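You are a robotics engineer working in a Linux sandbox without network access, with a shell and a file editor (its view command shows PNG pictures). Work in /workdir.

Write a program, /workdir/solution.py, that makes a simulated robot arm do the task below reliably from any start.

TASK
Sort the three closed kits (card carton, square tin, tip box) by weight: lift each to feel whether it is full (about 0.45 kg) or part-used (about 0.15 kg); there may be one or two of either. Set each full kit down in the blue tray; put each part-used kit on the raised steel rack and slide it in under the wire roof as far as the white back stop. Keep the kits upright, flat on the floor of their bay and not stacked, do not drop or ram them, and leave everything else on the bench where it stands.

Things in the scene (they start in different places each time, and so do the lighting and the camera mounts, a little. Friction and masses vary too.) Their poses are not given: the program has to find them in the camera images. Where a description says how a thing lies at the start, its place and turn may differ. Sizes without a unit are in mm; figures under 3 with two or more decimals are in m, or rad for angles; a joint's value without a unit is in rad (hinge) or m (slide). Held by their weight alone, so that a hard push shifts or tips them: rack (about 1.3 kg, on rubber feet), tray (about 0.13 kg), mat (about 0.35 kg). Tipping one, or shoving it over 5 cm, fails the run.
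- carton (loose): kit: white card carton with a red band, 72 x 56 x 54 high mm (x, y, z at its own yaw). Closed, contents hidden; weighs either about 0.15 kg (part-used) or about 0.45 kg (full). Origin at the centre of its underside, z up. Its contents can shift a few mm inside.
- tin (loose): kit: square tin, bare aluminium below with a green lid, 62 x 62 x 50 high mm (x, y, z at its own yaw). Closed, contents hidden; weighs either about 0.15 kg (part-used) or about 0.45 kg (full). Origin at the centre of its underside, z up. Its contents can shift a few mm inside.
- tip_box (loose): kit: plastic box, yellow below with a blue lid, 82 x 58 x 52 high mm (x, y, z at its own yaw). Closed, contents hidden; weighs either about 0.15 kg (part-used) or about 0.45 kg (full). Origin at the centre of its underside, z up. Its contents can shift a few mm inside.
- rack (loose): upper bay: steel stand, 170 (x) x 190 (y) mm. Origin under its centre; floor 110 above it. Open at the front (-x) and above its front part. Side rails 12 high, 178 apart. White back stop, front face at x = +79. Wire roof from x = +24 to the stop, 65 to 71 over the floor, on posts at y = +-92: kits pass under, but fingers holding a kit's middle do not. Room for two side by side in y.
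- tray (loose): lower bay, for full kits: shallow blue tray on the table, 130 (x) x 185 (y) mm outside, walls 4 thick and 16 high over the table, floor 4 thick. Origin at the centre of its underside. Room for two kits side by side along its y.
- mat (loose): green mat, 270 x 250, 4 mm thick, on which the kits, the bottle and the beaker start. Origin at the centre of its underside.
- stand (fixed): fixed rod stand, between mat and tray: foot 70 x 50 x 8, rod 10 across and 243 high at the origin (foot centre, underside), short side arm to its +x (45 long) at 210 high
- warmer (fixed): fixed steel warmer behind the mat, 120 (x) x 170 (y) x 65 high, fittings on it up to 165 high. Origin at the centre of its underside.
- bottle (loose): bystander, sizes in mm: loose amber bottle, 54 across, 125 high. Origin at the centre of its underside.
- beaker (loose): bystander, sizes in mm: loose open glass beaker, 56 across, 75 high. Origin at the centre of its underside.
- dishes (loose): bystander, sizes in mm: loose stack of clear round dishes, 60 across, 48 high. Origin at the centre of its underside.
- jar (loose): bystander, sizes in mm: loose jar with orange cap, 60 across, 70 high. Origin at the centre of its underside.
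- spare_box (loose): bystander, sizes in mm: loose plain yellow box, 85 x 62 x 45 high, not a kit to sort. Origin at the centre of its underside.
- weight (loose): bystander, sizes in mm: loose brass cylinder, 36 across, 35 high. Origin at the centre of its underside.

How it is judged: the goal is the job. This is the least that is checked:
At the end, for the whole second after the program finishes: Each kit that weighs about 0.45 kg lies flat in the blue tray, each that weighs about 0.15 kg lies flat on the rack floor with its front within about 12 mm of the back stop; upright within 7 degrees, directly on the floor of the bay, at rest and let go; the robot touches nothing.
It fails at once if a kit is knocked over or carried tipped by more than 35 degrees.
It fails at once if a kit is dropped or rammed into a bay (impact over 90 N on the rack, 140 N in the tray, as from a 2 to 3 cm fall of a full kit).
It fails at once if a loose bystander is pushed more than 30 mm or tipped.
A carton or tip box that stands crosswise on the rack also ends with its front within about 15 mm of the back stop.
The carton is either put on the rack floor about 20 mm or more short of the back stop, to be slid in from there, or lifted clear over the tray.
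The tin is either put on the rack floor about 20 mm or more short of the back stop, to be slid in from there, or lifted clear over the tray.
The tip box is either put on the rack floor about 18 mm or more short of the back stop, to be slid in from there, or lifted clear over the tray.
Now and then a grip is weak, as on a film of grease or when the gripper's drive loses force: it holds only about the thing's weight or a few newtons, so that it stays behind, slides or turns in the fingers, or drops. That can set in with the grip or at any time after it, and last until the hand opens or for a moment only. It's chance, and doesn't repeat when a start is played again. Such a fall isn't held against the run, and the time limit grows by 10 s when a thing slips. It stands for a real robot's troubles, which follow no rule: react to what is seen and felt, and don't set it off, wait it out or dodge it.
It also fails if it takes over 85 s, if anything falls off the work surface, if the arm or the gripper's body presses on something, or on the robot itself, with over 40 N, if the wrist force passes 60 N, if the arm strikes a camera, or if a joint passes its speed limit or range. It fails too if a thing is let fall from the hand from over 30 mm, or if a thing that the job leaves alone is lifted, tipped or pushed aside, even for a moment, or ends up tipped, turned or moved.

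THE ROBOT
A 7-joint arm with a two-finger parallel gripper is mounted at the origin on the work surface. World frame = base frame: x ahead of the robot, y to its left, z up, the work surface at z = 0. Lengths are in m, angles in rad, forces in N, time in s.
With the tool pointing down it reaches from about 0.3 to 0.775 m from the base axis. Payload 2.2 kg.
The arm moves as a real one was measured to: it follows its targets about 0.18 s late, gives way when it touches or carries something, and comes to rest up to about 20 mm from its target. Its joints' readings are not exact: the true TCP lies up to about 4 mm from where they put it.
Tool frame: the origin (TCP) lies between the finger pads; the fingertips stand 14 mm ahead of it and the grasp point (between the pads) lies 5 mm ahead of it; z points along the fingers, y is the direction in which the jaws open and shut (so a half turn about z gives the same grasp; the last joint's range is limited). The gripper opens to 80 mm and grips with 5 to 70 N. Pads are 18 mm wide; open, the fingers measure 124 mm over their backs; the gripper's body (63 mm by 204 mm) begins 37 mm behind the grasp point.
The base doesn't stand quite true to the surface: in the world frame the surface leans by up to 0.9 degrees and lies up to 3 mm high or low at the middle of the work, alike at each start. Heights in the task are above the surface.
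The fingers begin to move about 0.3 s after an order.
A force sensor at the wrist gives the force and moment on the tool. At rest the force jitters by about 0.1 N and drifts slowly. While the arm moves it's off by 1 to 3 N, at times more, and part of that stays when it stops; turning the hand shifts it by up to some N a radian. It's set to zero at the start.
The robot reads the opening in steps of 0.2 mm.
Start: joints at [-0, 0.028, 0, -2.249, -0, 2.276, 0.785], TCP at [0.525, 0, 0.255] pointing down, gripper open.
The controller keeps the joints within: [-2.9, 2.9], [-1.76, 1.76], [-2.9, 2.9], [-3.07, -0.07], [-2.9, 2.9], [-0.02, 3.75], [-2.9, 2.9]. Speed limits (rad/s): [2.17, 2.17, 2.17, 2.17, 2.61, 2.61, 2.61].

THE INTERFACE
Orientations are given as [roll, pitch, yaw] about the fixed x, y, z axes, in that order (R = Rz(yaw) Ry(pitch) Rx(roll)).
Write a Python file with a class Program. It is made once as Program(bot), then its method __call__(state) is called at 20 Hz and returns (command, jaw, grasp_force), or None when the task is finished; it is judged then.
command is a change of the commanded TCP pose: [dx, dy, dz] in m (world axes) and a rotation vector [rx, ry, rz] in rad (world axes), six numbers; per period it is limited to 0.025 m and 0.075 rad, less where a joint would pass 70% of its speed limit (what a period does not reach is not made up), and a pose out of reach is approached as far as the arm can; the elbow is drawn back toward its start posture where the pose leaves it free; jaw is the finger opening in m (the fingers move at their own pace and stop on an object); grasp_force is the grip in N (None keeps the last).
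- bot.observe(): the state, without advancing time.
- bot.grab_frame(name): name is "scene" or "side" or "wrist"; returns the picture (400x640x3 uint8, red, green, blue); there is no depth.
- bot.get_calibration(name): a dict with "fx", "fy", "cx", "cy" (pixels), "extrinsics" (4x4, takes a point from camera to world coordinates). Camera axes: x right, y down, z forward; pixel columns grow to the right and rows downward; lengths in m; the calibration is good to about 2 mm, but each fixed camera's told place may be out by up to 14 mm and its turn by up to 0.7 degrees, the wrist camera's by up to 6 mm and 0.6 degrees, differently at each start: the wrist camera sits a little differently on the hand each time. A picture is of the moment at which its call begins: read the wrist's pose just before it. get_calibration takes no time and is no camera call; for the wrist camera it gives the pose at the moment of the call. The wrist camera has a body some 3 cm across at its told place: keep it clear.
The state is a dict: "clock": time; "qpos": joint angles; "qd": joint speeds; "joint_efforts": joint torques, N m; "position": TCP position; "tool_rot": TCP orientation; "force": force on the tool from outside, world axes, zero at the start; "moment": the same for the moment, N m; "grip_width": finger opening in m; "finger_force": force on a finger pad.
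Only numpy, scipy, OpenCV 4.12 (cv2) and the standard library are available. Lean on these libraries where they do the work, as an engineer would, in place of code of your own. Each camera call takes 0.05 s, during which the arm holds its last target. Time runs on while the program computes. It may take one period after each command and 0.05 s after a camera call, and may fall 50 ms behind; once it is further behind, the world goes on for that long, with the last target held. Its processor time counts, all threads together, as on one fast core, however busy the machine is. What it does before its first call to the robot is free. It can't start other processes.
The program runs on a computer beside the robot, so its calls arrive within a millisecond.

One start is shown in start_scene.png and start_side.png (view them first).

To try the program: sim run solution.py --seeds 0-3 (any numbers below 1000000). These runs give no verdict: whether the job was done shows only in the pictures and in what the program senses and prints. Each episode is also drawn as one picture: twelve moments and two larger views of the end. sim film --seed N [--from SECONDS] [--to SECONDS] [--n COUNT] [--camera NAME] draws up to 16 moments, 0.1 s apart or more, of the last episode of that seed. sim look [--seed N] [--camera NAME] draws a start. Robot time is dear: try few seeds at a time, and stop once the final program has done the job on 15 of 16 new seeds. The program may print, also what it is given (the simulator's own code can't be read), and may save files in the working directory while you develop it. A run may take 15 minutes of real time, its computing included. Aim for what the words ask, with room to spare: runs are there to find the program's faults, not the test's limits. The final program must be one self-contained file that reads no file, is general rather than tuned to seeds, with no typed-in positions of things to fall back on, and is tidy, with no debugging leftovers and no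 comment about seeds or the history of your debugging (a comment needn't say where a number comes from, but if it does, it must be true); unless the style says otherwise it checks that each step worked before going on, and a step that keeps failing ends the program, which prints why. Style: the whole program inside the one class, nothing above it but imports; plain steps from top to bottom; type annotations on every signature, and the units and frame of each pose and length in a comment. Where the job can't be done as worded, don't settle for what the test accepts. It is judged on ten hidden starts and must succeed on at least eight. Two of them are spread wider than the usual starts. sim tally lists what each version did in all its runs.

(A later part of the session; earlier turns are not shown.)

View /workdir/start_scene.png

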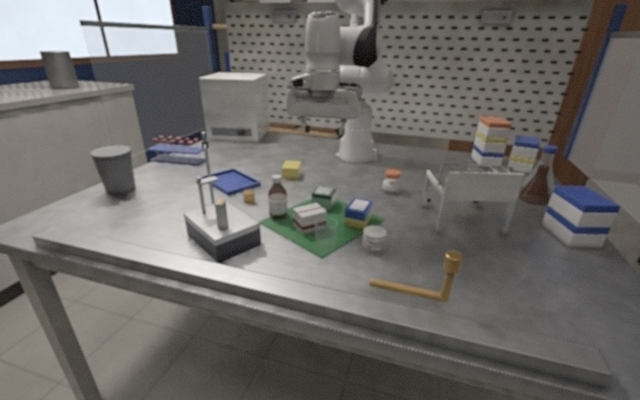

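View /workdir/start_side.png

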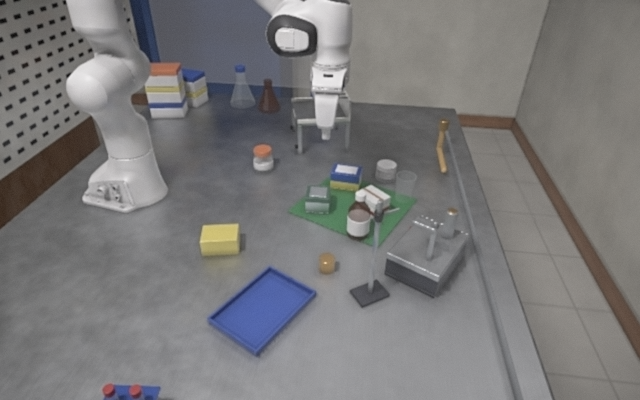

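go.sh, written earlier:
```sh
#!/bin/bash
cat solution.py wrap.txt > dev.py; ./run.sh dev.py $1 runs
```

```bash
cd /workdir && wc solution.py && sed -n 1,420p solution.py
```

```bash
cd /workdir && sed -n '421,$p' solution.py
```

```bash
cd /workdir && cat wrap.txt go.sh lg.py ed.py replay.py; ls runs runs_a pics
```

```text
  997  6509 55038 solution.py
from collections import deque
from itertools import product
from typing import Any, Callable, Generator, NamedTuple, Optional, Sequence

import cv2
import numpy as np
from scipy import fft, ndimage
from scipy.optimize import least_squares
from scipy.spatial.transform import Rotation


class Program:
    """Weigh three kits; set the full ones in the tray and slide the others onto the rack.

    Lengths are in m, angles in rad, forces in N and times in s, unless a comment says mm.
    A pose is [x, y, z, yaw, lean] in the world frame. For a thing it is the centre of its
    underside. For the hand it is the TCP; at yaw 0 the wrist camera is on the +x side, at
    lean 0 the fingers point down, and a positive lean swings them toward the camera's side.
    """

    Steps = Generator[tuple, None, Any]  # yields one (command, jaw, force) per period

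    class Setback(Exception):
        """A step did not work; the kit is to be found again and tried anew."""

    class View(NamedTuple):
        colour: np.ndarray  # log RGB picture with its chroma stretched
        clear: np.ndarray  # 1 where the fingers do not hide the scene
        lens: np.ndarray  # 3x3 camera matrix, pixels
        camera: np.ndarray  # 4x4, told camera frame to world
        tool: np.ndarray  # 4x4, tool frame to world

    class Grasp(NamedTuple):
        room: float  # clearance of the open hand
        opening: float
        pose: np.ndarray

    class Model(NamedTuple):
        edges: np.ndarray  # rows [x, y, z, tangent x, tangent y], own frame
        columns: np.ndarray  # solid parts, rows [x, half x, half y, rounding, top], own frame
        hue: Optional[np.ndarray] = None  # telltale colour: RGB direction / least contrast
        painted: Optional[np.ndarray] = None  # points that have this colour, own frame
        plain: Optional[np.ndarray] = None  # points that have not, own frame

    KITS = {"carton": (0.072, 0.056, 0.054), "tin": (0.062, 0.062, 0.050),
            "tip_box": (0.082, 0.058, 0.052)}  # length, width, height
    FLOOR = {"mat": 0.004, "tray": 0.004, "rack": 0.110}  # above the thing's underside
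    STOP_X = 0.079  # face of the back stop, rack frame
    TIP = 0.014  # fingertips ahead of the TCP
    OPEN = 0.080  # widest jaw opening
    GRIP = 50.0
    LIGHT, FULL = 0.15 * 9.81, 0.45 * 9.81  # kit weights
    ROOM = 0.007  # least clearance between the hand and anything it must not touch
    PERIOD = 0.05
    # Denavit-Hartenberg rows of the arm: a, d, and the link's twist in quarter turns.
    LINKS = ((0, 0.333, 0), (0, 0, -1), (0, 0.316, 1), (0.0825, 0, 1), (-0.0825, 0.384, -1),
             (0, 0, 1), (0.088, 0, 1))
    JOINT_SPRING = (46, 30, 52, 25, 42, 26, 12)  # N m/rad
    HAND_SPRING = (400, 400, 400, 12, 12, 12)  # N/m and N m/rad, at the flange
    FRICTION = np.array([0.8, 1.05, 0.68, 0.9, 0.7, 0.5, 0.42])  # N m, a little under the real
    LAG = 0.225  # how late the hand follows its reference
    CELL = 0.002  # grid of the top-down search
    # Hand poses from which the wrist camera sees the right, middle and left of the reach.
    LOOKOUTS = ((0.44, -0.28, 0.48, 0, 0.35), (0.49, 0, 0.46, 0, 0.4), (0.45, 0.29, 0.5, 0, 0.37))
    BLUE = np.array([-1, -1, 2], np.float32) / 6 ** 0.5  # direction in log RGB
    TRIES = 5  # per kit

    def __init__(self, bot: Any) -> None:
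        cv2.setNumThreads(1)
        self.models = self.build_models()
        self.bot = bot
        self.state = bot.observe()
        self.ref = self.hand_pose()  # where the hand is meant to be
        self.trail = deque([(-1.0, self.ref)], maxlen=12)  # (time, ref) of the last periods
        self.last_step = np.zeros(6)
        self.offset = np.zeros(6)
        self.side = np.zeros(7)  # which end of its dead band each joint's target is at, -1 to 1
        self.jaw = self.OPEN
        self.held_width = None  # jaw opening while a kit is being carried
        self.mount = np.zeros(3)  # true minus told place of the wrist camera, camera frame
        self.poses = {}  # pose of each thing found
        self.bay_of = {}  # where each weighed kit belongs
        self.unmoved = {*self.KITS, "bottle", "beaker"}  # still known from the survey only
        self.in_hand = np.zeros(5)  # pose of the held kit in the upright hand's frame
        self.unloaded = np.zeros(3)  # wrist force just before the last grip
        self.askew = set()  # kits last seen not standing flat
        self.done = set()
        self.steps = self.run()

    def __call__(self, state: dict) -> Optional[tuple]:
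        self.state = state
        return next(self.steps, None)

    # ------------------------------------------------------------------ the job

    def run(self) -> Steps:
        """Survey the bench, then sort the kits one by one, the most accessible first."""
        tries = dict.fromkeys(self.KITS, 0)
        try:
            yield from self.survey()
            while len(self.done) < len(self.KITS):
                name = max((n for n in self.KITS if n not in self.done), key=self.ease)
                try:
                    yield from self.sort(name)
                    self.done.add(name)
                    print(f"{name}: in the {self.bay_of[name]} at {self.state['clock']:.1f} s")
                except self.Setback as why:
                    print(f"{name}: {why}")
                    tries[name] += 1
                    if tries[name] == self.TRIES:
                        raise RuntimeError(f"the {name} failed {self.TRIES} times") from why
                    yield from self.find_again(name)
        except RuntimeError as why:
            print(f"stopped: {why}")

    def survey(self) -> Steps:
        """Look over the reachable bench from above and find everything that matters."""
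        views = [self.snap()]
        for pose in self.LOOKOUTS:
            yield from self.move(pose)
            yield from self.wait(0.2)
            views.append(self.snap())
        self.calibrate(views)

        start, tray_view, mat_view, rack_view = views
        views = [mat_view, tray_view, rack_view, start]

        self.need("rack", [rack_view, mat_view], [0.50, 0.33, 0.0], 0.26, np.arange(-0.8, 1.2, 0.05))
        if self.share_seen("rack", rack_view, self.poses["rack"]) < 0.8:
            rack = self.poses["rack"]
            yield from self.move(self.compose(rack, [-0.03, 0, 0.42, 0, 0.25]))
            yield from self.wait(0.2)
            self.need("rack", [self.snap()], rack[:3], 0.08, rack[3] + np.arange(-0.2, 0.2, 0.04))
        self.need("mat", views[:3], [0.52, -0.02, 0.0], 0.22, np.arange(-1.6, 1.6, 0.08))
        middle = self.poses["mat"][:3] * [1, 1, 0]
        for name in (*self.KITS, "bottle"):
            self.need(name, views, middle + [0, 0, self.FLOOR["mat"]], 0.18)
        self.need("tray", [tray_view, mat_view], [0.46, -0.36, 0.0], 0.26)
        self.need("stand", views[:2], (middle + self.poses["tray"][:3]) * [0.5, 0.5, 0], 0.28,
                  np.arange(-1.5, 1.6, 0.1))
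        for name, centre, radius, yaws in (
                ("beaker", middle + [0, 0, self.FLOOR["mat"]], 0.18, None),
                ("jar", middle, 0.34, None), ("spare_box", middle, 0.34, None),
                ("warmer", middle + [0.26, 0, 0], 0.2, np.arange(-1, 1, 0.08))):
            pose = self.locate(name, views[:3], centre, radius, yaws)
            if pose is not None:  # out of sight, it is also out of the way
                self.poses[name] = pose

    def sort(self, name: str) -> Steps:
        """Take one kit from wherever it stands to where it belongs."""
        if not self.has_arrived(name):
            if self.plan_grasp(name).room < self.ROOM:
                yield from self.nudge_clear(name)
            yield from self.grip(name)
            yield from self.lift_and_weigh(name)
            yield from self.set_down(name)
        if self.bay_of[name] == "rack":
            yield from self.slide_in(name)
        else:
            yield from self.check_tray(name)

    def nudge_clear(self, name: str) -> Steps:
        """Push a hemmed-in kit along, with the back of a finger, to where it can be gripped."""
        start, end, expected = self.plan_nudge(name)
        self.unmoved.discard(name)
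        self.jaw = 0.0
        yield from self.travel(start + [0, 0, 0.04, 0, 0])
        yield from self.settle(0.003)
        if (yield from self.move(start, speed=0.1, stop=self.force_change(5.0))):
            raise self.Setback("touched something on the way down")
        yield from self.settle(0.003)
        if (yield from self.move(end, speed=0.09, stop=self.force_change(15.0))):
            raise self.Setback("stuck while being nudged")
        yield from self.wait(0.2)
        self.poses[name] = expected
        back = (start - end) / np.linalg.norm(start - end)
        yield from self.move(end + 0.008 * back + [0, 0, 0.05, 0, 0], speed=0.2)

    def grip(self, name: str) -> Steps:
        """Look at the kit from close above, then close the fingers across its width."""
        grasp = self.plan_grasp(name)
        self.jaw = grasp.opening
        yield from self.travel(grasp.pose + [0, 0, 0.085, 0, 0], name)
        yield from self.settle(0.004)
        before = self.poses[name]
        self.look_again(name, self.snap())
        if name in self.unmoved:  # the things on the mat were surveyed together and share this error
            self.unmoved.remove(name)
            for other in self.unmoved & self.poses.keys():
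                self.poses[other][:3] += (self.poses[name] - before)[:3]

        grasp = self.plan_grasp(name)
        if grasp.room < self.ROOM / 2:
            raise self.Setback("no room for the hand")
        self.jaw = grasp.opening
        yield from self.move(np.r_[grasp.pose[:2], self.ref[2] - 0.015, grasp.pose[3:]])
        yield from self.await_jaw()
        if (yield from self.move(grasp.pose, speed=0.12, stop=self.force_change(5.0))):
            raise self.Setback("touched something on the way down")
        yield from self.settle(0.0015)
        self.unloaded = yield from self.mean_force()

        self.jaw = 0.0
        width = self.KITS[name][1]
        for _ in range(30):
            yield self.tick()
            if self.state["grip_width"] < width + 0.002:
                break
        yield from self.wait(0.15)
        if abs(self.state["grip_width"] - width) > 0.004:
            raise self.Setback(f"gripped {self.state['grip_width']:.3f} m, not {width:.3f} m")
        if self.grip_is_weak():
            raise self.Setback("the grip is weak")
        self.held_width = self.state["grip_width"]
        self.in_hand = self.relative(self.hand_pose(), self.poses[name]) * [1, 0, 1, 0, 0]

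    def lift_and_weigh(self, name: str) -> Steps:
        """Lift the gripped kit just clear and pick its bay; put it back if the hold is poor."""
        rest = self.ref
        weak = yield from self.move(rest + [0, 0, 0.04, 0, 0], speed=0.1, stop=self.grip_is_weak)
        if not weak:
            yield from self.wait(0.4)
            weight = (self.unloaded - (yield from self.mean_force()))[2]
            print(f"{name}: weighs {weight:.2f} N")
            full = weight > (self.LIGHT + self.FULL) / 2
            clear_cut = abs(weight - (self.LIGHT + self.FULL) / 2) > 0.5 and weight > self.LIGHT / 4
            if self.hold_is_good(name, self.snap()) and (clear_cut or name in self.bay_of):
                if clear_cut:
                    self.bay_of[name] = "tray" if full else "rack"
                return
        yield from self.lower(rest, self.FULL)
        raise self.Setback("put back: poorly held, or its weight unclear")

    def set_down(self, name: str) -> Steps:
        """Carry the held kit to a free place in its bay, lower it until it bears, and let go."""
        bay = self.bay_of[name]
        hover = self.plan_place(name) + [0, 0, 0.095, 0, 0]
        if bay == "tray":  # nearer the middle, where both end walls are in view
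            hover[:2] += 0.4 * (self.poses[bay] - hover)[:2]
        yield from self.travel(hover, name)
        yield from self.settle(0.005)
        view = self.snap()
        good = self.hold_is_good(name, view)
        if good:
            self.look_again(bay, self.without_load(name, view))
        target = self.plan_place(name)
        yield from self.move(target + [0, 0, 0.03, 0, 0], speed=0.2)
        yield from self.settle(0.003)
        touched = yield from self.lower(target, self.FULL if bay == "tray" else self.LIGHT)
        print(f"touch {(self.ref - target) * 1e3}")
        self.poses[name] = self.compose(self.hand_pose(), self.in_hand)
        if not (good and touched and self.ref[2] < target[2] + 0.01):
            raise self.Setback("not set down as planned")
        self.held_width = None
        self.jaw = self.KITS[name][1] + (0.009 if bay == "tray" else 0.016)
        yield from self.await_jaw()

    def lower(self, target: np.ndarray, weight: float) -> Steps:
        """Lower the held kit to about the target; True once something bears its weight."""
        hanging = self.state["force"][2]

        def bears() -> bool:
            return self.state["force"][2] - hanging > weight + 1.5

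        if self.ref[2] > target[2] + 0.006:
            if (yield from self.move(target + [0, 0, 0.006, 0, 0], speed=0.055, stop=bears)):
                return True
        return (yield from self.creep([0, 0, -0.018], 0.02, bears))

    def check_tray(self, name: str) -> Steps:
        """Withdraw upward and see that the kit stands flat inside the tray's walls."""
        above = self.poses[name][2] + 0.18
        if self.ref[2] < above - 0.1:
            yield from self.move(self.ref + [0, 0, 0.04, 0, 0], speed=0.12)
        yield from self.move(np.r_[self.poses[name][:2], above, self.ref[3], 0])
        yield from self.wait(0.2)
        view = self.snap()
        self.look_again("tray", view)
        self.look_again(name, view)
        if not self.flat_in_tray(name, view):
            raise self.Setback("not flat inside the tray's walls")

    def slide_in(self, name: str) -> Steps:
        """Push the kit from the rack's open front to the back stop and see that it got there."""
        length = self.KITS[name][0]
        rear, y = self.corners_in(name, "rack")[:, 0].min(), self.corners_in(name, "rack")[:, 1].mean()
        goal = self.STOP_X - length  # where its rear face should end, rack frame

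        behind = self.pusher(rear - 0.012, y, 0.028)
        if self.ref[2] < behind[2] + 0.04:  # the open fingers are still beside the kit
            yield from self.move(np.r_[behind[:2], self.ref[2] + 0.008, behind[3], behind[4] / 2])
            self.jaw = 0.022
        else:
            self.jaw = 0.022
            yield from self.travel(behind + [0, 0, 0.04, 0, 0])
        if (yield from self.move(behind, speed=0.12, stop=self.force_change(5.0))):
            raise self.Setback("touched something on the way down")
        yield from self.await_jaw()
        yield from self.settle(0.003)

        if not (yield from self.move(self.pusher(goal - 0.008, y, 0.028), speed=0.08,
                                     stop=self.force_change(4.0))):
            yield from self.wait(0.2)
            rest = (self.pusher(goal + 0.008, y, 0.028) - self.ref)[:3]
            hit = yield from self.creep(rest, 0.014, self.force_change(1.8, rest))
            print("hit", hit, (self.relative(self.pusher(goal, y, 0.028), self.hand_pose()) * 1e3))
        pushed = self.relative(self.poses["rack"], self.ref)[0] - self.relative(
            self.poses["rack"], self.pusher(goal, y, 0.028))[0] + goal
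        self.poses[name] = self.compose(self.poses["rack"],
                                        [pushed + length / 2, y, self.FLOOR["rack"], 0, 0])
        yield from self.move(self.pusher(pushed - 0.025, y, 0.036))
        self.jaw = self.OPEN
        yield from self.move(self.pusher(pushed - 0.025, y, 0.15))
        yield from self.wait(0.25)

        view = self.snap()
        self.look_again("rack", view)
        model = self.models[name]  # without its front end, which is lost against the stop
        self.look_again(name, view,
                        model._replace(edges=model.edges[model.edges[:, 0] < length / 2 - 0.015]))
        gap = self.STOP_X - np.sort(self.corners_in(name, "rack")[:, 0])[-2]
        print(f"gap {gap:.4f}")
        if gap > 0.007:
            raise self.Setback(f"{gap:.3f} m short of the back stop")

    def find_again(self, name: str) -> Steps:
        """Let go, withdraw upward and search for the kit: first here, then all over the bench."""
        x, y = self.state["position"][:2]
        self.held_width = None
        self.last_step = np.zeros(6)
        self.unmoved.discard(name)
        if self.state["finger_force"] > 0.5 and self.state["grip_width"] > 0.04:
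            self.jaw = min(self.state["grip_width"] + 0.012, self.OPEN)
            yield from self.await_jaw()
        yield from self.move(self.ref + [0, 0, 0.05, 0, 0], speed=0.2)
        self.jaw = self.OPEN
        height = max(self.ref[2] + 0.1, 0.25)
        for pose in ([x, y, height, self.ref[3], 0.0], [x, y, 0.46, 0.0, 0.2], *self.LOOKOUTS):
            yield from self.move(pose)
            yield from self.wait(0.25)
            view = self.snap()
            for z in (self.FLOOR["mat"], self.poses["rack"][2] + self.FLOOR["rack"]):
                found = self.locate(name, [view], [*pose[:2], z], 0.6 * pose[2])
                if found is not None:
                    self.poses[name] = found
                    return
        raise RuntimeError(f"cannot find the {name} standing upright")

    # ------------------------------------------------------------------ planning

    def ease(self, name: str) -> float:
        """Rank a kit: those with room for the hand first, and of those the nearest."""
        distance = np.linalg.norm(self.poses[name][:2] - self.ref[:2])
        return float(self.plan_grasp(name).room >= self.ROOM) - distance

    def has_arrived(self, name: str) -> bool:
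        """Whether a weighed kit already stands in its bay, in line and leaving room for another."""
        if name not in self.bay_of:
            return False
        bay, (length, width, _) = self.bay_of[name], self.KITS[name]
        x, y, z, yaw, _ = self.relative(self.poses[bay], self.poses[name])
        if abs(z - self.FLOOR[bay]) > 0.02 or name in self.askew:
            return False
        corners = self.corners_in(name, bay)
        last = any(self.bay_of[other] == bay for other in self.done)
        aside = last or corners[:, 1].min() > 0.005 or corners[:, 1].max() < -0.005
        if bay == "tray":
            return aside and bool(np.all(abs(corners) < [0.061, 0.0885]))
        turn = np.pi / 2 if length == width else np.pi
        in_line = abs((yaw + turn / 2) % turn - turn / 2) < 0.2
        return aside and in_line and -0.06 < x < self.STOP_X and abs(corners[:, 1]).max() < 0.089

    def plan_grasp(self, name: str, kit: Optional[np.ndarray] = None) -> Grasp:
        """The best grasp across the kit's width (with the kit at pose `kit`, if given)."""
        kit = self.poses[name] if kit is None else kit
        length, width, height = self.KITS[name]
        columns = self.obstacles(name)
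        columns = columns[self.distance_to(kit[None], columns)[:, 0] < 0.22]
        options = []
        for turn in np.arange(0, 2 * np.pi, np.pi / 2 if length == width else np.pi):
            yaw = self.reachable_yaw(kit[3] + turn, kit)
            if yaw is None:
                continue
            # Fingertips `depth` below the kit's top and `shift` along it from its middle.
            for depth, shift, opening in product((0.024, 0.017), (0, 0.006, -0.006),
                                                 (self.OPEN, width + 0.012)):
                pose = self.compose(np.r_[kit[:3], yaw, 0],
                                    [shift, 0, height - depth + self.TIP, 0, 0])
                room = self.clearance(self.hand_points(pose, opening), columns)
                merit = min(room, 0.014) + 0.4 * (depth - abs(shift) + opening) - 0.002 * abs(yaw)
                options.append((room >= self.ROOM, merit, self.Grasp(room, opening, pose)))
        return max(options, key=lambda option: option[:2])[2]

    def plan_nudge(self, name: str) -> tuple[np.ndarray, np.ndarray, np.ndarray]:
        """The best straight push that frees the kit: the hand's start and end, and the kit's end."""
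        kit, size = self.poses[name], self.KITS[name]
        columns = self.obstacles(name)
        beside = columns[self.distance_to(kit[None], columns)[:, 0] > 0]  # not what it stands on
        options = []
        for side in range(4):
            heading = kit[3] + side * np.pi / 2
            along = np.array([np.cos(heading), np.sin(heading), 0, 0, 0])
            for distance in (0.02, 0.035, 0.05, 0.07, 0.09, 0.12):
                moved = kit + distance * along
                room = self.clearance(self.place(self.sole(name), moved), beside)
                if room < self.ROOM:
                    break
                room = min(room, self.plan_grasp(name, moved).room)
                for turn in (-np.pi / 2, np.pi / 2):
                    yaw = self.reachable_yaw(heading + turn, kit)
                    if yaw is None or room < self.ROOM:
                        continue
                    # A shut finger's back is 0.020 from the TCP; it starts 0.012 short of the kit.
                    start = np.r_[kit[:2], kit[2] + 0.032 + self.TIP, yaw, 0]
                    start -= (size[side % 2] / 2 + 0.020 + 0.012) * along
                    end = start + (distance + 0.012) * along
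                    hand = [self.hand_points(pose, 0.0) for pose in np.linspace(start, end, 4)]
                    least = min(room, self.clearance(np.vstack(hand), columns))
                    merit = (min(least, 0.02) - 0.05 * distance - 0.002 * abs(yaw)
                             - 0.05 * np.linalg.norm(moved[:2] - self.poses["mat"][:2]))
```

```text
                    if least >= self.ROOM / 2:
                        options.append((merit, start, end, moved))
        if not options:
            raise RuntimeError(f"no room to grip or to nudge the {name}")
        return max(options, key=lambda option: option[0])[1:]

    def plan_place(self, name: str) -> np.ndarray:
        """Hand pose that stands the held kit in the freer half of its bay."""
        bay, (length, width, _) = self.bay_of[name], self.KITS[name]
        columns = self.obstacles(name, bay)
        y = 0.077 - width / 2  # 0.012 from the side wall or rail, bay frame
        if bay == "tray":
            spots = product((0, 0.008, -0.008), (y, -y), (0, np.pi))
        else:
            spots = product([0.008 - length / 2], (y, -y), [0])  # its front just short of the roof
        options = []
        for x, y, turn in spots:
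            kit = self.compose(self.poses[bay], [x, y, self.FLOOR[bay], turn, 0])
            yaw = self.reachable_yaw(kit[3], kit)
            if yaw is None:
                continue
            pose = self.compose(np.r_[kit[:3], yaw, 0], -self.in_hand)
            points = [self.hand_points(pose, width + 0.01), self.place(self.sole(name), kit)]
            if bay == "rack":  # the way to the back stop must be free too
                points.append(self.place(self.sole(name) + [0.07, 0, 0], kit))
            room = self.clearance(np.vstack(points), columns)
            merit = (min(room, 0.02) - 0.002 * abs(yaw - self.ref[3])
                     - 0.01 * np.linalg.norm(pose[:2] - self.ref[:2]) - 0.3 * abs(x))
            options.append((merit, room, pose))
        _, room, pose = max(options, key=lambda option: option[0])
        print(f"place room {room:.4f}")
        return pose

    def pusher(self, x: float, y: float, height: float) -> np.ndarray:
        """Hand pose with the fingertips' leading edge at x, y (rack frame), this high over its floor.

        The hand leans back to keep its body from under the roof, but less near the robot's base,
        where the elbow cannot fold any further.
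        """
        pose = self.compose(self.poses["rack"], [x, y, self.FLOOR["rack"] + height, 0, 0])
        lean = np.clip(6 * (np.hypot(*pose[:2]) - 0.33), 0.1, 0.48)
        c, s = np.cos(lean), np.sin(lean)
        return self.compose(pose, [-0.009 * c - self.TIP * s, 0, self.TIP * c - 0.009 * s, 0, lean])

    def safe_height(self, target: np.ndarray, name: Optional[str]) -> float:
        """Lowest TCP height at which the hand and its load can go straight to the target."""
        path = np.linspace(self.ref, target, 16) * [1, 1, 0, 1, 0]
        points = [self.hand_points(pose, self.OPEN) for pose in path]
        if self.held_width:
            points += [self.place(self.sole(name), self.compose(pose, self.in_hand))
                       for pose in path]
        points = np.vstack(points)
        height = 0.09 - points[:, 2].min()  # over the low things that were not looked for
        for column in self.obstacles(name):
            near = self.distance_to(points, column[None])[0] < 0.03
            if near.any():
                height = max(height, column[6] + 0.025 - points[near, 2].min())
        return height

    def obstacles(self, *ignore: Optional[str]) -> np.ndarray:
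        """Upright columns, rows [x, y, yaw, half x, half y, rounding, top], world frame."""
        return np.array([[*self.compose(pose, [x, 0, 0, 0, 0])[:2], pose[3], *shape, pose[2] + top]
                         for name, pose in self.poses.items() if name not in ignore
                         for x, *shape, top in self.models[name].columns])

    @staticmethod
    def distance_to(points: np.ndarray, columns: np.ndarray) -> np.ndarray:
        """Signed horizontal distance from each column (rows) to each world point."""
        x, y, yaw, half_x, half_y, rounding, _ = columns.T[:, :, None]
        local = (points[:, 0] - x + 1j * (points[:, 1] - y)) * np.exp(-1j * yaw)
        dx, dy = abs(local.real) - half_x, abs(local.imag) - half_y
        return (np.hypot(np.maximum(dx, 0), np.maximum(dy, 0))
                + np.minimum(np.maximum(dx, dy), 0) - rounding)

    def clearance(self, points: np.ndarray, columns: np.ndarray) -> float:
        """Least gap, sideways or upward, between world points and columns."""
        return np.maximum(self.distance_to(points, columns), points[:, 2] - columns[:, 6:]).min(initial=1.0)

    def hand_points(self, pose: np.ndarray, jaw: float) -> np.ndarray:
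        """World points on the undersides of the upright hand and the wrist."""
        fingers = [[x, side * (jaw / 2 + y), z] for x in (-0.011, 0.011) for side in (-1, 1)
                   for y, z in ((0, -self.TIP), (0.016, -self.TIP), (0.022, 0.005))]
        hand = self.place(np.vstack([fingers, self.body]), np.r_[pose[:4], 0])
        wrist = self.place(self.wrist, np.r_[pose[:3], np.arctan2(pose[1], pose[0]), 0])
        return np.vstack([hand, wrist])

    def sole(self, name: str) -> np.ndarray:
        """Points on a kit's underside, own frame."""
        length, width, _ = self.KITS[name]
        return self.grid(-length / 2, length / 2, -width / 2, width / 2, 0.0)

    def corners_in(self, name: str, bay: str) -> np.ndarray:
        """The kit's four corners [x, y] in the bay's frame."""
        half = np.array([[1, 1, 0], [1, -1, 0], [-1, 1, 0], [-1, -1, 0]]) * self.KITS[name] / 2
        return self.place(half, self.relative(self.poses[bay], self.poses[name]))[:, :2]

    def reachable_yaw(self, yaw: float, at: np.ndarray) -> Optional[float]:
        """The same yaw within the last joint's range at that place, or None."""
        bearing = np.arctan2(at[1], at[0])
        turn = self.wrap(yaw - bearing)
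        return bearing + turn if -1.85 < turn < 2.6 else None

    # ------------------------------------------------------------------ motion

    def tick(self, ref: Optional[np.ndarray] = None) -> tuple:
        """One period's command: advance to `ref` and work off the arm's standing error."""
        ref = self.ref if ref is None else ref
        if self.held_width and self.state["grip_width"] < self.held_width - 0.008:
            raise self.Setback("slipped out of the fingers")
        now = self.state["clock"]
        due = np.array([np.interp(now - self.LAG, *zip(*((t, pose[i]) for t, pose in self.trail)))
                        for i in range(5)])
        actual = Rotation.from_euler("xyz", self.state["tool_rot"])
        error = np.r_[due[:3] - self.state["position"],
                      (self.attitude(due) * actual.inv()).as_rotvec()]
        recent = self.twist(due, ref)
        for part, slow in ((slice(0, 3), 0.017), (slice(3, 6), 0.07)):
            # At speed, the error along the path is only lag and must not be added up.
            error[part] -= (recent[part] * (error[part] @ recent[part])
                            / (recent[part] @ recent[part] + slow ** 2))
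        step = self.twist(self.ref, ref)

        # A joint sticks until its spring outpulls its friction: wind it up the way it should go.
        jacobian = self.jacobian()
        flange = jacobian.copy()
        flange[:3] += np.cross(jacobian[3:].T, actual.apply([0, 0, -0.1])).T
        stiffness = flange.T @ np.diag(self.HAND_SPRING) @ flange + np.diag(self.JOINT_SPRING)
        wanted = np.linalg.pinv(jacobian) @ (step + 0.09 * error)
        self.side = np.clip(self.side + wanted / 0.0024, -1, 1)
        offset = jacobian @ np.linalg.solve(stiffness, self.FRICTION * self.side)
        offset += 0.8 * step + 2.7 * (step - self.last_step)  # lead for damping and inertia
        offset += 0.7 * error

        command = step + 0.073 * error + offset - self.offset
        share = 1 / max(1.0, np.linalg.norm(command[:3]) / 0.0245, np.linalg.norm(command[3:]) / 0.073)
        self.offset = offset - (1 - share) * command  # what is cut off is made up next period
        self.ref, self.last_step = ref, step
        self.trail.append((now, ref))
        return share * command, self.jaw, self.GRIP

    def twist(self, start: np.ndarray, end: np.ndarray) -> np.ndarray:
        """Shift and rotation vector, world axes, from one hand pose to another."""
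        turn = self.attitude(end) * self.attitude(start).inv()
        return np.r_[end[:3] - start[:3], turn.as_rotvec()]

    def jacobian(self) -> np.ndarray:
        """6x7 matrix from joint speeds to the TCP's twist, world axes."""
        frame, origin, columns = np.eye(3), np.zeros(3), []
        for (a, d, twist), angle in zip(self.LINKS, self.state["qpos"]):
            origin = origin + a * frame[:, 0]
            frame = frame @ Rotation.from_euler("XZ", [twist * np.pi / 2, angle]).as_matrix()
            origin = origin + d * frame[:, 2]
            columns.append([self.state["position"] - origin, frame[:, 2]])
        levers, axes = np.swapaxes(columns, 0, 1)
        return np.hstack([np.cross(axes, levers), axes]).T

    def move(self, target: Sequence[float], speed: float = 0.44,
             stop: Optional[Callable[[], bool]] = None) -> Steps:
        """Go straight to a hand pose at this peak speed; True if `stop` ended it early."""
        start, change = self.ref, np.asarray(target) - self.ref
        distance, angle = np.linalg.norm(change[:3]), np.linalg.norm(change[3:])
        duration = max(1.5 * distance / speed, np.sqrt(6 * distance / 2.2), 1.5 * angle / 1.3, 0.1)
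        for u in np.linspace(0, 1, int(np.ceil(duration / self.PERIOD)) + 1)[1:]:
            yield self.tick(start + change * u * u * (3 - 2 * u))
            if stop and stop():
                yield from self.halt()
                return True
        return False

    def creep(self, travel: Sequence[float], speed: float, stop: Callable[[], bool]) -> Steps:
        """Go slowly by at most `travel` (world axes); True if `stop` ended it."""
        count = int(np.linalg.norm(travel) / speed / self.PERIOD) + 1
        step = np.r_[travel, 0, 0] / count
        for i in range(count + 4):
            yield self.tick(self.ref + step * (i < count))
            if stop():
                yield from self.halt()
                return True
        return False

    def halt(self) -> Steps:
        """Take the target back to where the hand is now."""
        here = np.r_[self.state["position"], self.ref[3:]]
        self.offset += self.twist(here, self.ref)
        self.ref, self.last_step = here, np.zeros(6)
        self.trail = deque([(-1.0, here)], maxlen=self.trail.maxlen)
        yield self.tick()

    def travel(self, target: np.ndarray, name: Optional[str] = None) -> Steps:
        """Go up, across and down to a hand pose, clear of everything but the named kit."""
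        height = self.safe_height(target, name)
        if self.ref[2] < height:
            yield from self.move(np.r_[self.ref[:2], height, self.ref[3:]])
        yield from self.move(np.r_[target[:2], max(height, target[2]), target[3:]])
        if target[2] < height:
            yield from self.move(target, speed=0.3)

    def settle(self, tolerance: float) -> Steps:
        """Hold the target until the hand is within the tolerance of it, for at most 1 s."""
        yield from self.wait(0.15)
        for _ in range(17):
            error = self.hand_pose() - self.ref
            if np.linalg.norm(error[:3]) < tolerance and abs(self.wrap(error[3])) < 0.02:
                return
            yield self.tick()

    def wait(self, duration: float) -> Steps:
        for _ in range(round(duration / self.PERIOD)):
            yield self.tick()

    def await_jaw(self) -> Steps:
        for _ in range(40):
            if abs(self.state["grip_width"] - self.jaw) < 0.002:
                return
            yield self.tick()
        raise RuntimeError("the fingers do not reach their opening")

    def grip_is_weak(self) -> bool:
        return self.state["finger_force"] < 0.4 * self.GRIP

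    def mean_force(self) -> Steps:
        """Wrist force over a quarter of a second, world axes."""
        samples = []
        for _ in range(5):
            yield self.tick()
            samples.append(self.state["force"])
        return np.mean(samples, axis=0)

    def force_change(self, limit: float, travel: Optional[np.ndarray] = None) -> Callable[[], bool]:
        """Test for the wrist force changing by `limit` from now (against `travel`, if given)."""
        before = np.array(self.state["force"])
        if travel is None:
            return lambda: np.linalg.norm(self.state["force"] - before) > limit
        return lambda: (before - self.state["force"]) @ travel > limit * np.linalg.norm(travel)

    def hand_pose(self) -> np.ndarray:
        """The hand's measured pose."""
        axes = Rotation.from_euler("xyz", self.state["tool_rot"]).as_matrix()
        return np.r_[self.state["position"], np.arctan2(axes[1, 0], axes[0, 0]),
                     np.arcsin(axes[2, 0])]

    # ------------------------------------------------------------------ vision

    def snap(self) -> View:
        """Take a wrist picture."""
        state = self.bot.observe()
        told = self.bot.get_calibration("wrist")
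        picture = self.bot.grab_frame("wrist").astype(np.float32)
        colour = cv2.log(cv2.GaussianBlur(picture, (0, 0), 0.8) + 12)
        colour = cv2.transform(colour, 2.5 * np.eye(3) - 0.5)
        clear = np.zeros(picture.shape[:2], np.float32)
        clear[3:-3, 3:-3] = 1
        inner = int(1700 * state["grip_width"])  # pixels from the middle to each finger
        clear[305:, :295 - inner] = clear[305:, 295 + inner:] = 0
        lens = np.array([[told["fx"], 0, told["cx"]], [0, told["fy"], told["cy"]], [0, 0, 1]])
        tool = np.eye(4)
        tool[:3, :3] = Rotation.from_euler("xyz", state["tool_rot"]).as_matrix()
        tool[:3, 3] = state["position"]
        return self.View(colour, clear, lens, np.array(told["extrinsics"]), tool)

    def projection(self, view: View) -> np.ndarray:
        """3x4 matrix from world points to the view's pixels."""
        to_camera = np.linalg.inv(view.camera)[:3]
        to_camera[:, 3] -= self.mount
        return view.lens @ to_camera

    @staticmethod
    def pixels(projection: np.ndarray, points: np.ndarray) -> np.ndarray:
        image = points @ projection[:, :3].T + projection[:, 3]
        return image[:, :2] / image[:, 2:]

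    def calibrate(self, views: list[View]) -> None:
        """Correct the wrist camera's told place by where it sees the open fingers' dark pads."""
        slopes = np.array([np.gradient(ndimage.gaussian_filter(view.colour[290:].mean(2), 1.0))
                           for view in views])
        down, across = np.sort(slopes, axis=0)[1:-1].mean(0)  # edges common to all the views
        leading = ndimage.uniform_filter1d(-down, 25, axis=1)[:70]
        inner = ndimage.uniform_filter1d(across, 15, axis=0)[38:108]
        corners = []
        for side, columns in ((1, np.arange(100, 170)), (-1, np.arange(415, 485))):
            # A pad is an L: its inner edge, and its leading edge above and outside of that.
< truncated lines 282-334 >
...ne(self.models[name], view, np.r_[self.poses[name], 0],
                              (0.05, 0.05, 0.01, 0.5, 0.3, 0.3))
        corners = self.corners_in(name, "tray")
        print("tray", abs(corners).max(0) * 1e3, (pose[2] - self.poses["tray"][2]) * 1e3, pose[4:])
        flat = np.hypot(*pose[4:]) < 0.1 and bool(np.all(abs(corners) < [0.062, 0.0895]))
        self.askew = self.askew - {name} if flat else self.askew | {name}
        return flat

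    def without_load(self, name: str, view: View) -> View:
        """The view with the part that the held kit hides marked as not clear."""
        sole = self.sole(name) * [1.15, 1.15, 1]
        points = np.vstack([sole - [0, 0, 0.003], sole + [0, 0, self.KITS[name][2]]])
        at = self.pixels(self.projection(view),
                         self.place(points, self.compose(self.hand_pose(), self.in_hand)))
        hull = cv2.convexHull(at.astype(np.int32))
        return view._replace(clear=cv2.fillConvexPoly(view.clear.copy(), hull, 0))

    def locate(self, name: str, views: list[View], centre: Sequence[float], radius: float,
               yaws: Optional[np.ndarray] = None,
               model: Optional[Model] = None) -> Optional[np.ndarray]:
        """Pose of a thing standing at the height of `centre` within `radius` of it, or None."""
        model = model or self.models[name]
        if name == "tray":  # go by its blue outline alone, which shading does not change
            views = [view._replace(colour=np.outer(np.minimum(view.colour @ self.BLUE, 0.7), self.BLUE)
                                   .reshape(view.colour.shape)) for view in views]
        if yaws is None:
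            yaws = [0.0] if name in ("bottle", "beaker", "jar") else np.arange(-1.6, 1.6, 0.1)
        for pose in self.search(model, views, np.asarray(centre), radius, yaws):
            if name == "beaker" and self.distance_to(pose[None], self.obstacles()).min() < 0.02:
                continue  # the rim of something else
            if model.hue is not None and self.paint(model, views, pose) < 1:
                continue
            shares = [self.share_seen(name, view, pose) for view in views]
            view = next(view for view, share in zip(views, shares) if share >= 0.8 * max(shares))
            pose, support = self.refine(model, view, pose)
            if support > 0.5:
                return pose
        return None

    def share_seen(self, name: str, view: View, pose: np.ndarray) -> float:
        """Share of a thing's edges that lies in the clear part of the view."""
        return self.sample(view, view.clear, self.place(self.models[name].edges[:, :3], pose)).mean()

    def sample(self, view: View, image: np.ndarray, points: np.ndarray) -> np.ndarray:
        """Values of one of the view's images where world points appear; 0 outside it."""
        at = self.pixels(self.projection(view), points)[None].astype(np.float32)
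        return cv2.remap(image, at, None, cv2.INTER_NEAREST)[0]

    def search(self, model: Model, views: list[View], centre: np.ndarray, radius: float,
               yaws: Sequence[float]) -> list[np.ndarray]:
        """The few poses at which the model's edges best line up with the pictures' edges."""
        extent = np.hypot(*model.edges[:, :2].T).max()
        size = fft.next_fast_len(int(2 * (radius + extent) / self.CELL) + 4)
        corner = centre[:2] - size // 2 * self.CELL
        layers = [(model.edges[model.edges[:, 2] == z],
                   fft.fft2(self.edge_map(views, corner, centre[2] + z, size)))
                  for z in np.unique(model.edges[:, 2])]
        scores = []
        for yaw in yaws:
            spectrum = 0
            for edges, seen in layers:
                spots = (edges[:, 0] + 1j * edges[:, 1]) * np.exp(1j * yaw) / self.CELL
                tangents = (edges[:, 3] + 1j * edges[:, 4]) * np.exp(1j * yaw)
                template = np.zeros((size, size), np.complex64)
                cells = np.rint([spots.real, spots.imag]).astype(int)
                np.add.at(template, tuple(cells), -tangents ** 2)
                spectrum = spectrum + seen * fft.fft2(template).conj()
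            scores.append(fft.ifft2(spectrum).real / len(model.edges))
        best = np.max(scores, axis=0)
        offset = (np.arange(size) - size // 2) * self.CELL
        best[np.hypot(offset[:, None], offset) > radius] = 0
        peaks = np.argwhere((best == ndimage.maximum_filter(best, 11)) & (best > 0.1))
        peaks = sorted(peaks, key=lambda cell: -best[tuple(cell)])[:12]
        return [np.r_[corner + np.array([i, j]) * self.CELL, centre[2],
                      yaws[np.argmax([score[i, j] for score in scores])], 0] for i, j in peaks]

    def edge_map(self, views: list[View], corner: np.ndarray, z: float, size: int) -> np.ndarray:
        """Edges on the world plane at height z, as strength * exp(2i * angle of the normal).

        Cell [i, j] lies at corner + [i, j] * CELL.
        """
        total, count = np.zeros((size, size), np.complex64), np.zeros((size, size), np.float32)
        plane = np.array([[0, self.CELL, corner[0]], [self.CELL, 0, corner[1]], [0, 0, z], [0, 0, 1]])
        for view in views:
            warp = (self.projection(view) @ plane, (size, size), None,
                    cv2.INTER_LINEAR | cv2.WARP_INVERSE_MAP)
            flat = cv2.warpPerspective(view.colour, *warp, cv2.BORDER_REPLICATE)
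            clear = cv2.warpPerspective(view.clear, *warp)
            gx, gy = cv2.Sobel(flat, -1, 0, 1, scale=0.125), cv2.Sobel(flat, -1, 1, 0, scale=0.125)
            edge = (cv2.transform(gx * gx - gy * gy, np.ones((1, 3)))
                    + 2j * cv2.transform(gx * gy, np.ones((1, 3))))
            total += edge * (clear / (abs(edge) + 0.03 ** 2))
            count += clear
        return ndimage.gaussian_filter(total / np.sqrt(np.maximum(count, 1)), 0.7)

    def paint(self, model: Model, views: list[View], pose: np.ndarray) -> float:
        """Contrast in the thing's telltale colour, as a multiple of the least to be expected."""
        levels = []
        for points, percentile in ((model.painted, 35), (model.plain, 65)):
            points = self.place(points, pose)
            values = np.concatenate([
                self.sample(view, view.colour, points)[self.sample(view, view.clear, points) > 0]
                for view in views])
            if not len(values):
                return 0.0
            levels.append(np.percentile(values @ model.hue, percentile))
        return levels[0] - levels[1]

    def refine(self, model: Model, view: View, guess: np.ndarray,
               leeway: Sequence[float] = (0.05, 0.05, 0.005, 0.5, 1e-5)) -> tuple[np.ndarray, float]:
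        """Fit the model to the nearest edges; also the share of its edges that is borne out."""
        pose, projection, top = guess, self.projection(view), model.edges[:, 2].max()
        for reach in (0.005, 0.003, 0.0015):
            points, seen, normals, visible = self.match(model, view, pose, reach)

            def misfit(trial: np.ndarray) -> np.ndarray:  # pixels
                return ((self.pixels(projection, self.place(points, trial)) - seen) * normals).sum(1)

            def cost(trial: np.ndarray) -> np.ndarray:
                error = misfit(trial)
                return np.r_[error / (1 + error ** 2) ** 0.25 / 3, (trial - guess) / leeway]

            pose = least_squares(cost, pose, x_scale=leeway, max_nfev=4).x
        tolerance = max(1.5, 0.001 * view.lens[0, 0] / (view.camera[2, 3] - pose[2] - top))  # pixels
        return pose, (abs(misfit(pose)) < tolerance).sum() / max(visible, 0.2 * len(model.edges))

    def match(self, model: Model, view: View, pose: np.ndarray, reach: float) -> tuple:
        """Look across each model edge point, up to `reach`, for an edge in the picture.

        Returns the matched model points, their pixels and normals, and how many were in view.
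        """
        projection, points = self.projection(view), model.edges[:, :3]
        at = self.pixels(projection, self.place(points, pose))
        ahead = points + 0.001 * np.c_[model.edges[:, 3:], np.zeros(len(points))]
        along = self.pixels(projection, self.place(ahead, pose)) - at
        scale = np.linalg.norm(along, axis=1, keepdims=True)  # pixels per mm
        along /= scale
        normals = along[:, ::-1] * [1, -1]
        span = max(1000 * reach * np.median(scale), 2.0)
        offsets = np.arange(-np.ceil(span) - 1, np.ceil(span) + 1.1, 0.5)
        lines = at[:, None] + offsets[:, None] * normals[:, None]
        visible = cv2.remap(view.clear, lines.astype(np.float32), None, cv2.INTER_NEAREST).min(1) > 0
        profile = sum(cv2.remap(view.colour, (lines + k * along[:, None]).astype(np.float32), None,
                                cv2.INTER_LINEAR) for k in (-1, 0, 1)) / 3
        slope = np.linalg.norm(profile[:, 2:] - profile[:, :-2], axis=2)
        offsets = offsets[1:-1]
        peak = (slope == ndimage.maximum_filter1d(slope, 5, axis=1)) & (slope > 0.025)
        peak[:, [0, -1]] = False
        weight = peak * np.sqrt(slope) * np.exp(-(offsets / span) ** 2)
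        found = visible & (weight.max(1) > 0)
        seen = at + offsets[weight.argmax(1), None] * normals
        return points[found], seen[found], normals[found], visible.sum()

    # ------------------------------------------------------------------ geometry

    def build_models(self) -> dict[str, Model]:
        """What each thing looks like from above and the room it takes. Arguments here are in mm."""
        def box(length: float, width: float, z: float, x: float = 0, y: float = 0) -> np.ndarray:
            corners = [x, y] + np.array([[-1, -1], [1, -1], [1, 1], [-1, 1]]) * [length / 2, width / 2]
            rows = []
            for a, b in zip(corners, np.roll(corners, -1, axis=0)):
                side = np.linalg.norm(b - a)
                rows += [[*(a + (b - a) * u) / 1000, z / 1000, *(b - a) / side]
                         for u in np.linspace(0, 1, int(side / 3) + 2)[1:-1]]
            return np.array(rows)

        def ring(diameter: int, z: float) -> np.ndarray:
            a = np.linspace(0, 2 * np.pi, diameter, endpoint=False)
            return np.c_[diameter / 2000 * np.cos(a), diameter / 2000 * np.sin(a),
                         np.full(diameter, z / 1000), -np.sin(a), np.cos(a)]

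        def model(edges: list, columns: list, hue: Optional[np.ndarray] = None,
                  painted: Optional[np.ndarray] = None, plain: Optional[np.ndarray] = None) -> Any:
            colour = () if hue is None else (hue, painted[:, :3], plain[:, :3])
            return self.Model(np.vstack(edges), np.array(columns) / 1000, *colour)

        # Undersides of the gripper's body and the camera, from the TCP with z up and x to the camera.
        self.body = np.vstack([self.grid(-0.032, 0.032, -0.102, 0.102, 0.032),
                               self.grid(0.05, 0.092, -0.027, 0.011, 0.058),
                               self.grid(-0.05, 0.05, -0.05, 0.05, 0.11)])
        # Underside of the wrist housing, from the TCP with z up and x away from the base.
        self.wrist = self.grid(-0.15, -0.05, -0.06, 0.12, 0.16)

        green, blue, warm, red, dark = (np.array(rgb) / np.linalg.norm(rgb) for rgb in (
            (-1, 2, -1), (-1, -1, 2), (1, 0, -1), (2, -1, -1), (-1, -1, -1)))
        return {
            "carton": model([box(72, 56, 54), box(72, 8, 54)], [[0, 36, 28, 0, 54]],
                            warm / 0.15, box(60, 1, 54), box(56, 36, 54)),
            "tin": model([box(62, 62, 50), box(46.5, 46.5, 50)], [[0, 31, 31, 0, 50]],
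                         green / 0.08, box(54, 54, 50), box(36, 36, 50)),
            "tip_box": model([box(82, 58, 52), box(61.5, 41, 52)], [[0, 41, 29, 0, 52]],
                             blue / 0.2, box(72, 50, 52), box(50, 30, 52)),
            "mat": model([box(250, 270, 4)], [], green / 0.15, box(230, 250, 4), box(270, 290, 0)),
            "tray": model([box(130, 185, 16)], [[0, 65, 93, 0, 16]],
                          blue / 0.2, box(120, 175, 16), box(160, 215, 0)),
            "rack": model([box(170, 6, 122, 0, 92), box(170, 6, 122, 0, -92), box(6, 190, 181, 82),
                           box(6, 190, 181, 27)]
                          + [box(50, 4, 181, 54, y) for y in (-65, -32.5, 0, 32.5, 65)],
                          [[0, 85, 95, 0, 122], [54, 31, 96, 0, 181]]),
            "stand": model([box(70, 50, 8), ring(10, 243), ring(20, 218), box(34, 4, 212, 30)],
                           [[0, 35, 25, 0, 8], [0, 0, 0, 12, 243], [25, 25, 0, 5, 218]],
                           (dark - 2 * green) / 0.2, box(56, 36, 8), box(86, 66, 0)),
            "warmer": model([box(120, 170, 65)], [[0, 60, 85, 0, 65], [18, 42, 75, 0, 165]],
                            red / 0.2, box(6, 6, 35, -62, 57), box(100, 150, 65)),
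            "bottle": model([ring(28, 125), ring(55, 60)],
                            [[0, 0, 0, 27.5, 105], [0, 0, 0, 16, 125]]),
            "beaker": model([ring(55, 75)], [[0, 0, 0, 28, 75]]),
            "jar": model([ring(54, 70)], [[0, 0, 0, 30, 70]], red / 0.5, ring(40, 70), ring(84, 70)),
            "spare_box": model([box(85, 62, 45)], [[0, 43, 31, 0, 45]],
                               warm / 0.5, box(65, 42, 45), box(125, 102, 45)),
        }

    @staticmethod
    def grid(x0: float, x1: float, y0: float, y1: float, z: float) -> np.ndarray:
        """Points about 0.015 apart over a level rectangle."""
        x, y = np.meshgrid(np.linspace(x0, x1, int((x1 - x0) / 0.015) + 2),
                           np.linspace(y0, y1, int((y1 - y0) / 0.015) + 2))
        return np.c_[x.ravel(), y.ravel(), np.full(x.size, z)]

    @staticmethod
    def place(points: np.ndarray, pose: np.ndarray) -> np.ndarray:
        """Take points from a pose's own frame to its parent frame. A sixth entry is a roll."""
        roll = pose[5] if len(pose) > 5 else 0.0
        turn = Rotation.from_euler("xyz", [roll, -pose[4], pose[3]]).as_matrix()
        return points @ turn.T + pose[:3]

    def compose(self, frame: np.ndarray, local: Sequence[float]) -> np.ndarray:
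        """World pose of a pose given in an upright frame."""
        return np.r_[self.place(np.array(local[:3]), np.r_[frame[:4], 0]),
                     frame[3] + local[3], local[4]]

    def relative(self, frame: np.ndarray, pose: np.ndarray) -> np.ndarray:
        """A world pose as seen from an upright frame."""
        return np.r_[self.place(pose[:3] - frame[:3], np.array([0, 0, 0, -frame[3], 0])),
                     self.wrap(pose[3] - frame[3]), pose[4]]

    @staticmethod
    def attitude(pose: np.ndarray) -> Rotation:
        """The tool frame's orientation in the world for a hand pose."""
        return Rotation.from_euler("xyz", [np.pi, -pose[4], pose[3]])

    @staticmethod
    def wrap(angle: float) -> float:
        return (angle + np.pi) % (2 * np.pi) - np.pi
```

```text

import pickle as _pk, time as _t
_Base=Program
class Program(_Base):
    def __init__(s,bot):
        s.log=[]; s.shots=[]; s.ev=[]
        class B:
            def observe(_): return bot.observe()
            def get_calibration(_,n): return bot.get_calibration(n)
            def grab_frame(_,n):
                st=bot.observe(); c=bot.get_calibration(n); im=bot.grab_frame(n); s.shots.append((n,st,c,im)); return im
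        np.set_printoptions(precision=2,suppress=True,linewidth=200)
        super().__init__(B()); s.id=_t.time_ns(); print('ID',s.id)
    def __call__(s,st):
        g=s.steps; r=None
        try: r=super().__call__(st)
        finally:
            names=[]
            while g is not None and hasattr(g,'gi_code'): names.append(g.gi_code.co_name); g=g.gi_yieldfrom
            s.log.append((dict(st),s.ref.copy(),r,'/'.join(names[1:])))
            if r is None or len(s.log)%100==0 and len(s.log)>1500: s.dump()
        return r
    def dump(s): _pk.dump((s.shots,s.log,s.ev,s.mount,s.poses),open(f'/workdir/runs/{s.id}.pkl','wb'))
    def locate(s,name,views,centre,*a):
        s.sup=0; p=super().locate(name,views,centre,*a); s.ev.append((len(s.shots)-1,name,np.array(centre),None if p is None else p.copy(),s.sup)); return p
    def refine(s,*a,**k):
        r=super().refine(*a,**k); s.sup=r[1]; return r
#!/bin/bash
cat solution.py wrap.txt > dev.py; ./run.sh dev.py $1 runs
import sys,pickle,numpy as np,cv2
from scipy.spatial.transform import Rotation as R
np.set_printoptions(precision=1,suppress=True,linewidth=200,floatmode='fixed',sign=' ')
shots,log,ev,mount,poses=pickle.load(open(f'runs/seed{sys.argv[1]}.pkl','rb'))
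if sys.argv[2]=='ph':
    last=None
    for st,ref,c,n in log:
        if n!=last: print(f"{st['clock']:.2f} {n}",ref[:3]*1e3,(st['position']-ref[:3])*1e3); last=n
elif sys.argv[2]=='im':
    from solution import Program
    from off import Bot
    p=Program(Bot(shots)); p.mount=mount; out=[]; print(mount*1e3)
    for i,s in enumerate(shots):
        v=p.snap(); im=s[3][...,::-1].copy()
        for k,n,c,q,sup in ev:
            if k==i: print(i,f"{s[1]['clock']:.1f}",n,c*1e3,None if q is None else (q[:3]*1e3,round(q[3],3)),round(sup,2))
            if q is not None and (k==i or i<4 and k<5 and ev[0][0]<=k<=3):
                for u in p.pixels(p.projection(v),p.place(p.models[n].edges[:,:3],q)):
                    if abs(u).max()<2000: cv2.circle(im,tuple(int(round(a)) for a in u),1,(0,0,255),-1)
        cv2.putText(im,f"{i} {s[1]['clock']:.1f}",(5,25),0,.8,(0,255,255),2); out.append(cv2.resize(im,(480,300),interpolation=cv2.INTER_AREA))
    while len(out)%4: out.append(out[0]*0)
    cv2.imwrite('m.png',np.vstack([np.hstack(out[i:i+4]) for i in range(0,len(out),4)]))
else:
    a,b=map(float,sys.argv[2:4]); k=int(sys.argv[4]) if len(sys.argv)>4 else 1
    for st,ref,c,n in log[::k]:
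        if a<=st['clock']<=b:
            er=(R.from_euler('xyz',st['tool_rot'])*R.from_euler('xyz',[np.pi,-ref[4],ref[3]]).inv()).as_rotvec()
            print(f"{st['clock']:.2f}",st['position']*1e3,(st['position']-ref[:3])*1e3,(er*1e3).round().astype(int),'F',st['force'],f"w{st['grip_width']*1e3:.1f} ff{st['finger_force']:.1f}",n.split('/',1)[-1][-28:])
import re
def sub(a,b,f='solution.py'):
    s=open(f).read(); assert s.count(a)==1,(s.count(a),a); open(f,'w').write(s.replace(a,b))
def between(a,b,new,f='solution.py'):
    s=open(f).read(); assert s.count(a)==1,(s.count(a),a); i=s.index(a); j=s.index(b,i); open(f,'w').write(s[:i]+new+s[j:])
# re-run perception on saved pictures
from off import *
out=[]
for f in sys.argv[1:]:
    d=pickle.load(open(f,'rb')); sh=[s for s in d[0] if s[0]=='wrist']; p=P(Bot(sh)); p.txt=''; t=time.time()
    try: list(p.survey())
    except RuntimeError as e: print('ERR',e)
    print(f,f'{time.time()-t:.2f}',p.txt[p.txt.find('|tray'):])
    out.append(np.hstack([draw(p,p.V[i],sh[i][3]) for i in (3,2,1)]))
    if len(d)>2:
      for k,n,c,q,sup in d[2]:
        if n=='tray' and k>4:
            p.bot.i=k; v=Program.snap(p); p.state=sh[k][1]
            if p.state['finger_force']>10: v.clear[175:,70:480]=0
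            p.txt=''; p.look_again('tray',v); print('   ',k,p.poses['tray'][:3]*1e3,round(p.poses['tray'][3],3),p.txt)
for k in range(0,len(out),4): cv2.imwrite(f'm{k//4}.png',np.vstack(out[k:k+4]))
pics:
film_15_10.png
film_15_11.png
film_15_12.png
film_15_13.png
film_15_14.png
film_15_3.png
film_15_4.png
film_15_5.png
film_15_6.png
film_15_7.png
film_15_8.png
film_15_9.png
film_17_7.png
film_17_8.png
film_18_100.png
film_22_6.png
film_22_7.png
film_22_8.png
film_22_9.png
film_26_6.png
film_26_7.png
film_26_8.png
film_26_9.png
film_3_0.png
film_3_1.png
film_3_2.png
look_1.png
look_2.png
look_3.png
look_4.png
look_5.png
look_6.png
look_7.png
part_0_7.png

runs:
seed100.pkl
seed6.pkl
seed7.pkl
seed8.pkl
seed9.pkl

runs_a:
seed100.pkl
seed6.pkl
seed7.pkl
seed8.pkl
seed9.pkl
```

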